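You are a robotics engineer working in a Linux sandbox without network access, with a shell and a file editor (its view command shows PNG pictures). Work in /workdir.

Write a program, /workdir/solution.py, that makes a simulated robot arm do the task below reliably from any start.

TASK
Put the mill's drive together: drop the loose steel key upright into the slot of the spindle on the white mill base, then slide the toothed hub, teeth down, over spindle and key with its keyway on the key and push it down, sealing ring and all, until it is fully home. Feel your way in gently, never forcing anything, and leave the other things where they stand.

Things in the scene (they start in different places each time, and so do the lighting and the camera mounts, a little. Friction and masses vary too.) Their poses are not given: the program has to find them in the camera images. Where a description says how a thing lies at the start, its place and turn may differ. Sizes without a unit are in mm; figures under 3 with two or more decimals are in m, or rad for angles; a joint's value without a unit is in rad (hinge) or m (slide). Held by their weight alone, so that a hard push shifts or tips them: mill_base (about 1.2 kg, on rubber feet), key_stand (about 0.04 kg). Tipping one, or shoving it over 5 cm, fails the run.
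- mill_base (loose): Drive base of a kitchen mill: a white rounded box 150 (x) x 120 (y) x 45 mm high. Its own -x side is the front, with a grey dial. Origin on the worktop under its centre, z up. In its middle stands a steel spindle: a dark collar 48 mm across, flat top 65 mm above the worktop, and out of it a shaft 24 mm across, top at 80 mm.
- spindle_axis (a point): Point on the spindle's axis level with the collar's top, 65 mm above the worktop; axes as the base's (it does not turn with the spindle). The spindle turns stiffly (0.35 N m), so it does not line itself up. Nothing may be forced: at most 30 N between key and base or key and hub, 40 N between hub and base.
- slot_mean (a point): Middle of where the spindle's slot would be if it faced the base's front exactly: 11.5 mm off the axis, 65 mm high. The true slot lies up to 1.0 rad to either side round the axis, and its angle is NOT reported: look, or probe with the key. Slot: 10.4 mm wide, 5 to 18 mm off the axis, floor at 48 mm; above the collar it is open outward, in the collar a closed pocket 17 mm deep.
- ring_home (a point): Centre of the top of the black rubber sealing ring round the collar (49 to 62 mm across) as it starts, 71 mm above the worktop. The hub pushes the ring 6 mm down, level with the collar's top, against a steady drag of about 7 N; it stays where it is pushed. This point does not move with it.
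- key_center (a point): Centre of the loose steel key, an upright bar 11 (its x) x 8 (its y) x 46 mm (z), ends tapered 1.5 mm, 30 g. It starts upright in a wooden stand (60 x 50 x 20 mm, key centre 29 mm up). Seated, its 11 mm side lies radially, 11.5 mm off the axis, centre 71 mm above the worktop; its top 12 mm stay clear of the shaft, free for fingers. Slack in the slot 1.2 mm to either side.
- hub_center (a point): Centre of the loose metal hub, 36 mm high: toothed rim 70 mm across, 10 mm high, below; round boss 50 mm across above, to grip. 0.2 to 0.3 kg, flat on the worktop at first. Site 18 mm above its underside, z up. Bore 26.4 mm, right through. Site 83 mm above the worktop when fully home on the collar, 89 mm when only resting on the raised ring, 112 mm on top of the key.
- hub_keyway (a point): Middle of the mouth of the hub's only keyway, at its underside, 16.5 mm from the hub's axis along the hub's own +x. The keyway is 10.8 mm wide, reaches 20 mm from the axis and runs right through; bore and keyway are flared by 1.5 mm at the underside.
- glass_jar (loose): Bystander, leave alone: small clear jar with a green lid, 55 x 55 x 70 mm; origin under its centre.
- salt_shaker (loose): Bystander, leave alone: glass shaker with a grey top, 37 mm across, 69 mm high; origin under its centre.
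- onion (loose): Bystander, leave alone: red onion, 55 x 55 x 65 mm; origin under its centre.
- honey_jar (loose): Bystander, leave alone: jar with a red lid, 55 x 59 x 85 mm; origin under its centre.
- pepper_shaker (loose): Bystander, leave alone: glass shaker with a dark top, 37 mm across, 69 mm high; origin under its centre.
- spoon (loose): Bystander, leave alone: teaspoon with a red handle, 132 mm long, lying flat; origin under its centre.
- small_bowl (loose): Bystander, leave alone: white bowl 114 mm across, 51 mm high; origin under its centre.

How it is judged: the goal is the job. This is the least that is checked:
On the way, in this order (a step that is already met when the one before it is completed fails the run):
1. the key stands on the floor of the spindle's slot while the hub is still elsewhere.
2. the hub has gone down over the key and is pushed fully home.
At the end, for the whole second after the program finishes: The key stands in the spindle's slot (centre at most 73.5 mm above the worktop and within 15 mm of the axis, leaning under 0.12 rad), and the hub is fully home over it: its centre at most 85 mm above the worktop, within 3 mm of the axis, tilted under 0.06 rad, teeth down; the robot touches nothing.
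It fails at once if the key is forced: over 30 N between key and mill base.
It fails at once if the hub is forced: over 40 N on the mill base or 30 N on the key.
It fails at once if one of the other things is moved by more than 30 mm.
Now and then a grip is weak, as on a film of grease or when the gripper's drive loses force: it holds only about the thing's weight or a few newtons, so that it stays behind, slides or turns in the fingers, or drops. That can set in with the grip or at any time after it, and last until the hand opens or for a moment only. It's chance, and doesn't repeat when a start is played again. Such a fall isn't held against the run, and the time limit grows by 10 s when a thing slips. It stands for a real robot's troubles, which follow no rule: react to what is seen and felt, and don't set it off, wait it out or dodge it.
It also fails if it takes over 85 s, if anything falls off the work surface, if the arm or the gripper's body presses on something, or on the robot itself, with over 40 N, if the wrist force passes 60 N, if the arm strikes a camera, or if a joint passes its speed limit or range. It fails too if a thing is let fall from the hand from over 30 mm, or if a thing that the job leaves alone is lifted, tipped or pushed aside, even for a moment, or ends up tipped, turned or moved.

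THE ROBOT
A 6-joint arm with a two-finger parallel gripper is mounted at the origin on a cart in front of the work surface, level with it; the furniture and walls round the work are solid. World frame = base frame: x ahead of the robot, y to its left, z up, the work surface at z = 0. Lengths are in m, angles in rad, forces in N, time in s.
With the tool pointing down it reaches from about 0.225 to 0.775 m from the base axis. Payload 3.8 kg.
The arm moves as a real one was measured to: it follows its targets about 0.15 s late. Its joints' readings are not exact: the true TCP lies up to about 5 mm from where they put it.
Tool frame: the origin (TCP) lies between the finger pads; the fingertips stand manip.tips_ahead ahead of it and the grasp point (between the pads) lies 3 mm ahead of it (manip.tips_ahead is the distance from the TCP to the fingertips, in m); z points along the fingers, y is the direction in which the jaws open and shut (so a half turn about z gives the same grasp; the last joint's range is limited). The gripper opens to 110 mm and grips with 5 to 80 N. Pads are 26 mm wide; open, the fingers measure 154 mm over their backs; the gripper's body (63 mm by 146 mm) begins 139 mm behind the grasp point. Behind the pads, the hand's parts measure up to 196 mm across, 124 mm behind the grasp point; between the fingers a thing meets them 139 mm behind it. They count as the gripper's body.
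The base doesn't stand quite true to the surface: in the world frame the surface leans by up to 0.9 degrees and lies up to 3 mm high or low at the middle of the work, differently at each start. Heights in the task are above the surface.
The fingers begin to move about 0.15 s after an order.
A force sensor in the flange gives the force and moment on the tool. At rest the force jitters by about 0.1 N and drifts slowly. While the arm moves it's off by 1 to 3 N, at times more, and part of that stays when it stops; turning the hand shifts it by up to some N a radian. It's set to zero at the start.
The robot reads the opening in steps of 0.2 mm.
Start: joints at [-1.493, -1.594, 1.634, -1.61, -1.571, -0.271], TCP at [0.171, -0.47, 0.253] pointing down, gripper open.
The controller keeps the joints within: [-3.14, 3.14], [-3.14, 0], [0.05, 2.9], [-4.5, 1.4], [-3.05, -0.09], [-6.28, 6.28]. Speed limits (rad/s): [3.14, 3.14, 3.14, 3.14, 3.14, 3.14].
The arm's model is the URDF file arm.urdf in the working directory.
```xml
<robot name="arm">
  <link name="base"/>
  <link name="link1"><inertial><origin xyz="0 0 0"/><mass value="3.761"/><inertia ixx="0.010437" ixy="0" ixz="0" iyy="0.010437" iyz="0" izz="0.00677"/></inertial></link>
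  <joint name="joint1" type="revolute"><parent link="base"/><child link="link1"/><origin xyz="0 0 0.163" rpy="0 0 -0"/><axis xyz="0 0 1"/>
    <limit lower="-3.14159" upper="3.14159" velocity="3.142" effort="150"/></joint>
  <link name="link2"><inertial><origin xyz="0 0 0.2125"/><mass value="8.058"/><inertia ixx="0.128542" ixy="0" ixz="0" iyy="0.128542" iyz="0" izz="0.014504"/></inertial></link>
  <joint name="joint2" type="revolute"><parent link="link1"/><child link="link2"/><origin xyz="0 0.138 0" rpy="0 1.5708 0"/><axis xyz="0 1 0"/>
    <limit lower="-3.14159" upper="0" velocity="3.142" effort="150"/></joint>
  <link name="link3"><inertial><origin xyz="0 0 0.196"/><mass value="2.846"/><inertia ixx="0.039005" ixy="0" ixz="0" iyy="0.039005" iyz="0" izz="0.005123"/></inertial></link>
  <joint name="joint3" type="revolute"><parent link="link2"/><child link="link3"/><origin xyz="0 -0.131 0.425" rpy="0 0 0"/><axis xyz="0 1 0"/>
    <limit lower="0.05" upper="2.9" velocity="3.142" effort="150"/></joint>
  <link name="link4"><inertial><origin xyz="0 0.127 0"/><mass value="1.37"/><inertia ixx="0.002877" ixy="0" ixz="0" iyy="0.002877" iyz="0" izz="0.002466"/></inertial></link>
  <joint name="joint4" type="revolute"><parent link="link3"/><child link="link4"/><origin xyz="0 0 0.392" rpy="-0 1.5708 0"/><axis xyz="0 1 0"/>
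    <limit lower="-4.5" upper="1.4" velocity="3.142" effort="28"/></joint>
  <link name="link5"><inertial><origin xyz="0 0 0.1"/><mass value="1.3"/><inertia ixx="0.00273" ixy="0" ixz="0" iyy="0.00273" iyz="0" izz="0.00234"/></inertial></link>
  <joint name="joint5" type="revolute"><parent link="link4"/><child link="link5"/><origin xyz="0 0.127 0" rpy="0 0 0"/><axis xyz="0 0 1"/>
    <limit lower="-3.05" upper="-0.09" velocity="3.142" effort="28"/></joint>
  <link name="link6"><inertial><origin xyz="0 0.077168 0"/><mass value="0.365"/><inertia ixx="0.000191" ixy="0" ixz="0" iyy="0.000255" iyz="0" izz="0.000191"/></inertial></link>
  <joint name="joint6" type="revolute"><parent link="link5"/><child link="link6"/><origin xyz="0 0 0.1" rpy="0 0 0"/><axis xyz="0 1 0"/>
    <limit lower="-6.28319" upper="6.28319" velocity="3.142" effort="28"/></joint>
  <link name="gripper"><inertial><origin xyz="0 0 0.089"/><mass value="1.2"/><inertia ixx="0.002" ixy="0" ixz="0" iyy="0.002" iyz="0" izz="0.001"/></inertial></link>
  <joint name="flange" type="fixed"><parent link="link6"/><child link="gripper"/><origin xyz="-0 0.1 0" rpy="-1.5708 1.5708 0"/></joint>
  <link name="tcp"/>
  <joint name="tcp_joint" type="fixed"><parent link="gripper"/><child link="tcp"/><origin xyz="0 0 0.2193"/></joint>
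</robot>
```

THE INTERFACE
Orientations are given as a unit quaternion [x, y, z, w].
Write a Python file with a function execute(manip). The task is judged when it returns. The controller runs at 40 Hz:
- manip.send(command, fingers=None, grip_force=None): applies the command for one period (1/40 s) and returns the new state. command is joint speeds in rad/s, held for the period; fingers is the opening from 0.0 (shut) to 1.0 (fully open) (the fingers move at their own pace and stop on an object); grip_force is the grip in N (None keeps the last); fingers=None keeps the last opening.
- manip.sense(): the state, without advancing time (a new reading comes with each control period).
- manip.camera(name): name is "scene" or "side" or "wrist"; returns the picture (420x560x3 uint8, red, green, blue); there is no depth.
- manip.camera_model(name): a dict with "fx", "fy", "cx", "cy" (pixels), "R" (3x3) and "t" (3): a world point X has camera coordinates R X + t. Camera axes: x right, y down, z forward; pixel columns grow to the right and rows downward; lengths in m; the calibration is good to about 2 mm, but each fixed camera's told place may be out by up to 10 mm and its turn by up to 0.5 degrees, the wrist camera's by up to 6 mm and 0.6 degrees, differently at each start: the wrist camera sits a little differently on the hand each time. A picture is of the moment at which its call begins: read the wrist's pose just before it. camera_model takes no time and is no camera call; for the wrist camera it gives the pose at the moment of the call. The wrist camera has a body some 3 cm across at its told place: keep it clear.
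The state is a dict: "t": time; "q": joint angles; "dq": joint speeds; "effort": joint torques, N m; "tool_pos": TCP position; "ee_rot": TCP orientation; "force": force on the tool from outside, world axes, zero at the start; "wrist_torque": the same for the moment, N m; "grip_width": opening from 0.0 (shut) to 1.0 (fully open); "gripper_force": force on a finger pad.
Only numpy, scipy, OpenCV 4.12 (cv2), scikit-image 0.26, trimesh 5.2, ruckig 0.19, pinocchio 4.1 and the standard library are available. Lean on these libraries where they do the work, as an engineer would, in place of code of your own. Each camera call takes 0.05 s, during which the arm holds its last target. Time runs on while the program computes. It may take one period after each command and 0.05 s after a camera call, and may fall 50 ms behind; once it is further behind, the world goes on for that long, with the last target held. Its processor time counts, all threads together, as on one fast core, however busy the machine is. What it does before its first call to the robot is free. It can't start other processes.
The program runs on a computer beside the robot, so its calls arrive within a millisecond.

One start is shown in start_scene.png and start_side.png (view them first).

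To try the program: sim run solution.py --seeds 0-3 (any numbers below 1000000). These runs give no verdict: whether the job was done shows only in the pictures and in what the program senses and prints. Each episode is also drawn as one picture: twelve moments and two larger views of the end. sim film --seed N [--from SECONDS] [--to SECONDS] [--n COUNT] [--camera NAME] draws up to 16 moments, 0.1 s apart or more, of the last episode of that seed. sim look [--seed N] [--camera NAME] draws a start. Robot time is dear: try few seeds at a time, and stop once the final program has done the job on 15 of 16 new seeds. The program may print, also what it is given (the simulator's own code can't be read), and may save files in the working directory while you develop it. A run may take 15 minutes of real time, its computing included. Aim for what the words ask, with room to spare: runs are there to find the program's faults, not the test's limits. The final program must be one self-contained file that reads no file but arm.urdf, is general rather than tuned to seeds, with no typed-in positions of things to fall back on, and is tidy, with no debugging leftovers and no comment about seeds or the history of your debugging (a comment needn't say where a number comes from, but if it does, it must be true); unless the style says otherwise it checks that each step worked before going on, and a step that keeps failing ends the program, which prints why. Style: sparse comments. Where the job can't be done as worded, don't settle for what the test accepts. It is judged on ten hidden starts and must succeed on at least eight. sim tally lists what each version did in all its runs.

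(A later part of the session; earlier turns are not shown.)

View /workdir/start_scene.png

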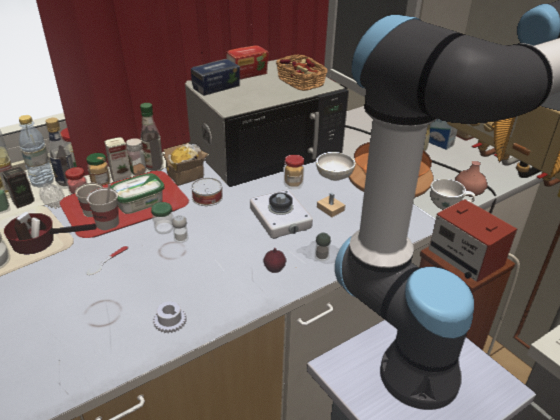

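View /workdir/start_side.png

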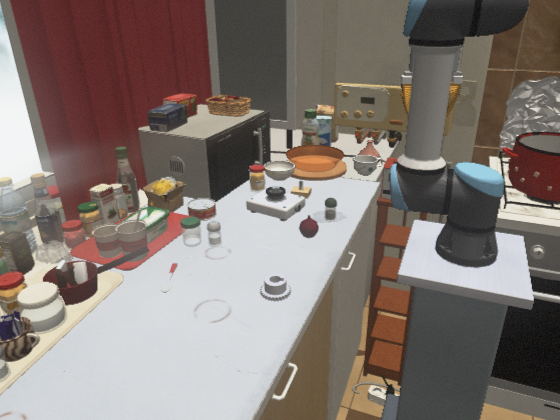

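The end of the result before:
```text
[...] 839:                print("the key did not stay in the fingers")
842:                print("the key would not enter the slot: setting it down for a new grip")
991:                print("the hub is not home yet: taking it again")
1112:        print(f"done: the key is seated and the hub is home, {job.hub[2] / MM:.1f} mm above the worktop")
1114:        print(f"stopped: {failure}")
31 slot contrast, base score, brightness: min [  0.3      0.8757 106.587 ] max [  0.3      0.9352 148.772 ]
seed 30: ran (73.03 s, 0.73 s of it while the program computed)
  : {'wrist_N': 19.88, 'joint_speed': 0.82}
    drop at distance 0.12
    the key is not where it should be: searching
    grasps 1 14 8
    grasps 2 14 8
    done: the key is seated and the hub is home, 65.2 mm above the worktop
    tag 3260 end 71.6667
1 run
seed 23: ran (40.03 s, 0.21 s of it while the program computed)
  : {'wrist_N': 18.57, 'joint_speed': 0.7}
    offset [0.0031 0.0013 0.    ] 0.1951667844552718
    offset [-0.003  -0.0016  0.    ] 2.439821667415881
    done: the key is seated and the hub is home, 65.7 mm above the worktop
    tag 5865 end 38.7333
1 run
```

```bash
cd /workdir; sim run solution.py --seeds 100-115 | sed 's/peaks (forces.*limit)//' | grep -v printed | tee dev/final.txt
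```

```text
seed 100: ran (37.88 s, 0.18 s of it while the program computed)
  : {'wrist_N': 17.3, 'joint_speed': 0.85}
    done: the key is seated and the hub is home, 64.5 mm above the worktop
seed 101: ran (38.03 s, 0.25 s of it while the program computed)
  : {'wrist_N': 17.13, 'joint_speed': 0.69}
    done: the key is seated and the hub is home, 65.6 mm above the worktop
seed 102: ran (40.52 s, 0.19 s of it while the program computed)
  : {'wrist_N': 15.18, 'joint_speed': 0.72}
    done: the key is seated and the hub is home, 65.2 mm above the worktop
seed 103: ran (38.99 s, 0.12 s of it while the program computed)
  : {'wrist_N': 18.87, 'joint_speed': 0.73}
    done: the key is seated and the hub is home, 65.7 mm above the worktop
seed 104: ran (37.62 s, 0.17 s of it while the program computed)
  : {'wrist_N': 17.28, 'joint_speed': 0.76}
    done: the key is seated and the hub is home, 65.7 mm above the worktop
seed 105: ran (37.54 s, 0.24 s of it while the program computed)
  : {'wrist_N': 18.12, 'joint_speed': 0.7}
    done: the key is seated and the hub is home, 65.0 mm above the worktop
seed 106: ran (37.81 s, 0.13 s of it while the program computed)
  : {'wrist_N': 17.56, 'joint_speed': 0.81}
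    done: the key is seated and the hub is home, 65.4 mm above the worktop
seed 107: ran (36.39 s, 0.14 s of it while the program computed)
  : {'wrist_N': 18.11, 'joint_speed': 0.72}
    done: the key is seated and the hub is home, 65.5 mm above the worktop
seed 108: ran (37.28 s, 0.18 s of it while the program computed)
  : {'wrist_N': 17.66, 'joint_speed': 0.75}
    done: the key is seated and the hub is home, 65.4 mm above the worktop
seed 109: ran (37.08 s, 0.13 s of it while the program computed)
  : {'wrist_N': 19.14, 'joint_speed': 0.72}
    done: the key is seated and the hub is home, 65.4 mm above the worktop
seed 110: ran (37.23 s, 0.26 s of it while the program computed)
  : {'wrist_N': 16.86, 'joint_speed': 0.78}
    done: the key is seated and the hub is home, 65.5 mm above the worktop
seed 111: ran (38.68 s, 0.16 s of it while the program computed)
  : {'wrist_N': 16.52, 'joint_speed': 0.77}
    done: the key is seated and the hub is home, 65.2 mm above the worktop
seed 112: ran (37.33 s, 0.17 s of it while the program computed)
  : {'wrist_N': 17.7, 'joint_speed': 0.77}
    done: the key is seated and the hub is home, 65.1 mm above the worktop
seed 113: ran (37.5 s, 0.17 s of it while the program computed)
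  : {'wrist_N': 17.3, 'joint_speed': 0.7}
    done: the key is seated and the hub is home, 64.8 mm above the worktop
seed 114: ran (37.82 s, 0.17 s of it while the program computed)
  : {'wrist_N': 17.91, 'joint_speed': 0.79}
    done: the key is seated and the hub is home, 65.5 mm above the worktop
seed 115: ran (37.13 s, 0.2 s of it while the program computed)
  : {'wrist_N': 17.9, 'joint_speed': 0.7}
    done: the key is seated and the hub is home, 64.9 mm above the worktop
seed 100 drawn, picture: /workdir/pics/film_59_100.png
seed 101 drawn, picture: /workdir/pics/film_59_101.png
seed 102 drawn, picture: /workdir/pics/film_59_102.png
seed 103 drawn, picture: /workdir/pics/film_59_103.png
seed 104 drawn, picture: /workdir/pics/film_59_104.png
seed 105 drawn, picture: /workdir/pics/film_59_105.png
seed 106 drawn, picture: /workdir/pics/film_59_106.png
seed 107 drawn, picture: /workdir/pics/film_59_107.png
seed 108 drawn, picture: /workdir/pics/film_59_108.png
seed 109 drawn, picture: /workdir/pics/film_59_109.png
seed 110 drawn, picture: /workdir/pics/film_59_110.png
seed 111 drawn, picture: /workdir/pics/film_59_111.png
seed 112 drawn, picture: /workdir/pics/film_59_112.png
seed 113 drawn, picture: /workdir/pics/film_59_113.png
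seed 114 drawn, picture: /workdir/pics/film_59_114.png
seed 115 drawn, picture: /workdir/pics/film_59_115.png
16 run
```

```bash
cd /workdir; python3 -c "
import cv2,numpy as np
ims=[]
for s in range(100,116):
    im=cv2.imread(f'pics/film_59_{s}.png'); w=cv2.resize(im[795:995,185:385],(300,300),interpolation=cv2.INTER_CUBIC); v=cv2.resize(im[800:1000,800:960],(240,300),interpolation=cv2.INTER_CUBIC)
    t=np.hstack([w,v]); cv2.putText(t,str(s),(5,20),0,.6,(0,0,255),2); ims.append(t)
cv2.imwrite('dev/m.png',np.vstack([np.hstack(ims[i:i+4]) for i in range(0,16,4)]))"; sim tally | tail -8; grep -nE "open\(|seed|pickle" solution.py
```

View /workdir/dev/m.png

```text
version 10, dev/run.py: 2 runs, on seeds 25-26; peak wrist force 19 N, highest fall 0 mm, largest shift of a thing to be left alone 0 mm
version 11, dev/run.py: 1 runs, on seeds 23; peak wrist force 2 N, highest fall 0 mm, largest shift of a thing to be left alone 0 mm
version 12, dev/run.py: 1 runs, on seeds 23; peak wrist force 12 N, highest fall 0 mm, largest shift of a thing to be left alone 0 mm
version 13, dev/run.py: 5 runs, on seeds 22,24,27-29; peak wrist force 21 N, highest fall 80 mm, largest shift of a thing to be left alone 1 mm
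version 14, dev/run.py: 3 runs, on seeds 27,30-31; peak wrist force 19 N, highest fall 80 mm, largest shift of a thing to be left alone 0 mm
version 15, dev/run.py: 1 runs, on seeds 30; peak wrist force 20 N, highest fall 91 mm, largest shift of a thing to be left alone 0 mm
version 16, dev/run.py: 1 runs, on seeds 23; peak wrist force 19 N, highest fall 0 mm, largest shift of a thing to be left alone 0 mm
version 17, solution.py as it stands: 16 runs, on seeds 100-115; peak wrist force 19 N, highest fall 0 mm, largest shift of a thing to be left alone 0 mm
619:    def is_open(p):
624:    top, mouth, score = pose[2] + HUB_HEIGHT, is_open(points), 0
628:        through = mouth & is_open(points + (points - complex(*eye[:2])) * HUB_HEIGHT / eye[2])
```

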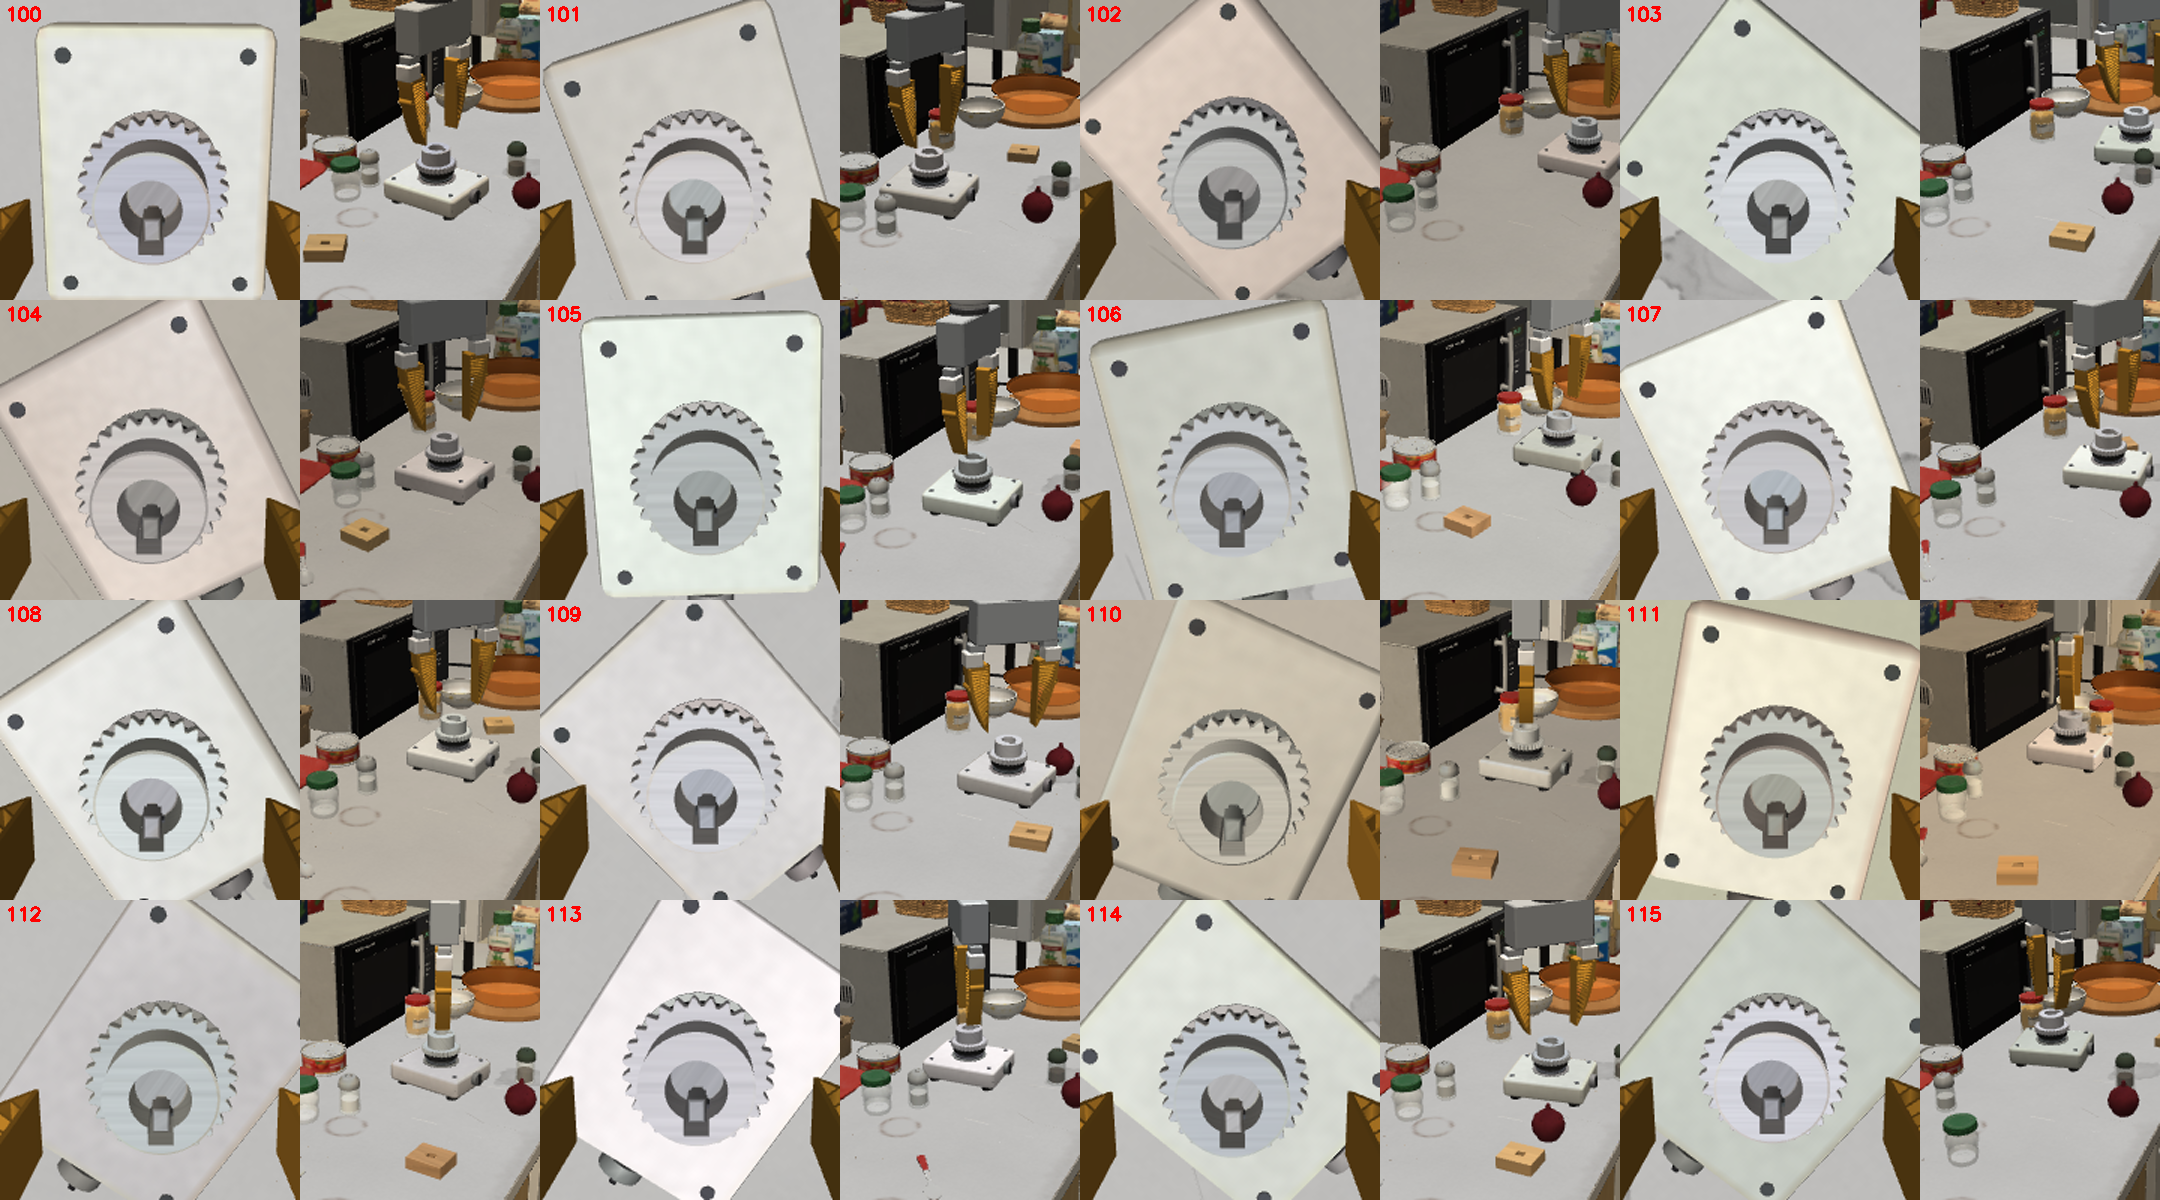

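```bash
cd /workdir; sim tally; rm -rf __pycache__; ls
```

```text
versions 1-5: 10 runs
version 6, dev/run.py: 2 runs, on seeds 6-7; peak wrist force 17 N, highest fall 2 mm, largest shift of a thing to be left alone 0 mm
version 7, dev/run.py: 3 runs, on seeds 8-10; peak wrist force 28 N, highest fall 54 mm, largest shift of a thing to be left alone 0 mm
version 8, dev/run.py: 10 runs, on seeds 11-20; peak wrist force 19 N, highest fall 65 mm, largest shift of a thing to be left alone 0 mm
version 9, dev/run.py: 4 runs, on seeds 21-24; peak wrist force 16 N, highest fall 90 mm, largest shift of a thing to be left alone 1 mm
version 10, dev/run.py: 2 runs, on seeds 25-26; peak wrist force 19 N, highest fall 0 mm, largest shift of a thing to be left alone 0 mm
version 11, dev/run.py: 1 runs, on seeds 23; peak wrist force 2 N, highest fall 0 mm, largest shift of a thing to be left alone 0 mm
version 12, dev/run.py: 1 runs, on seeds 23; peak wrist force 12 N, highest fall 0 mm, largest shift of a thing to be left alone 0 mm
version 13, dev/run.py: 5 runs, on seeds 22,24,27-29; peak wrist force 21 N, highest fall 80 mm, largest shift of a thing to be left alone 1 mm
version 14, dev/run.py: 3 runs, on seeds 27,30-31; peak wrist force 19 N, highest fall 80 mm, largest shift of a thing to be left alone 0 mm
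version 15, dev/run.py: 1 runs, on seeds 30; peak wrist force 20 N, highest fall 91 mm, largest shift of a thing to be left alone 0 mm
version 16, dev/run.py: 1 runs, on seeds 23; peak wrist force 19 N, highest fall 0 mm, largest shift of a thing to be left alone 0 mm
version 17, solution.py as it stands: 16 runs, on seeds 100-115; peak wrist force 19 N, highest fall 0 mm, largest shift of a thing to be left alone 0 mm
arm.urdf
dev
pics
solution.py
start_scene.png
start_side.png
```

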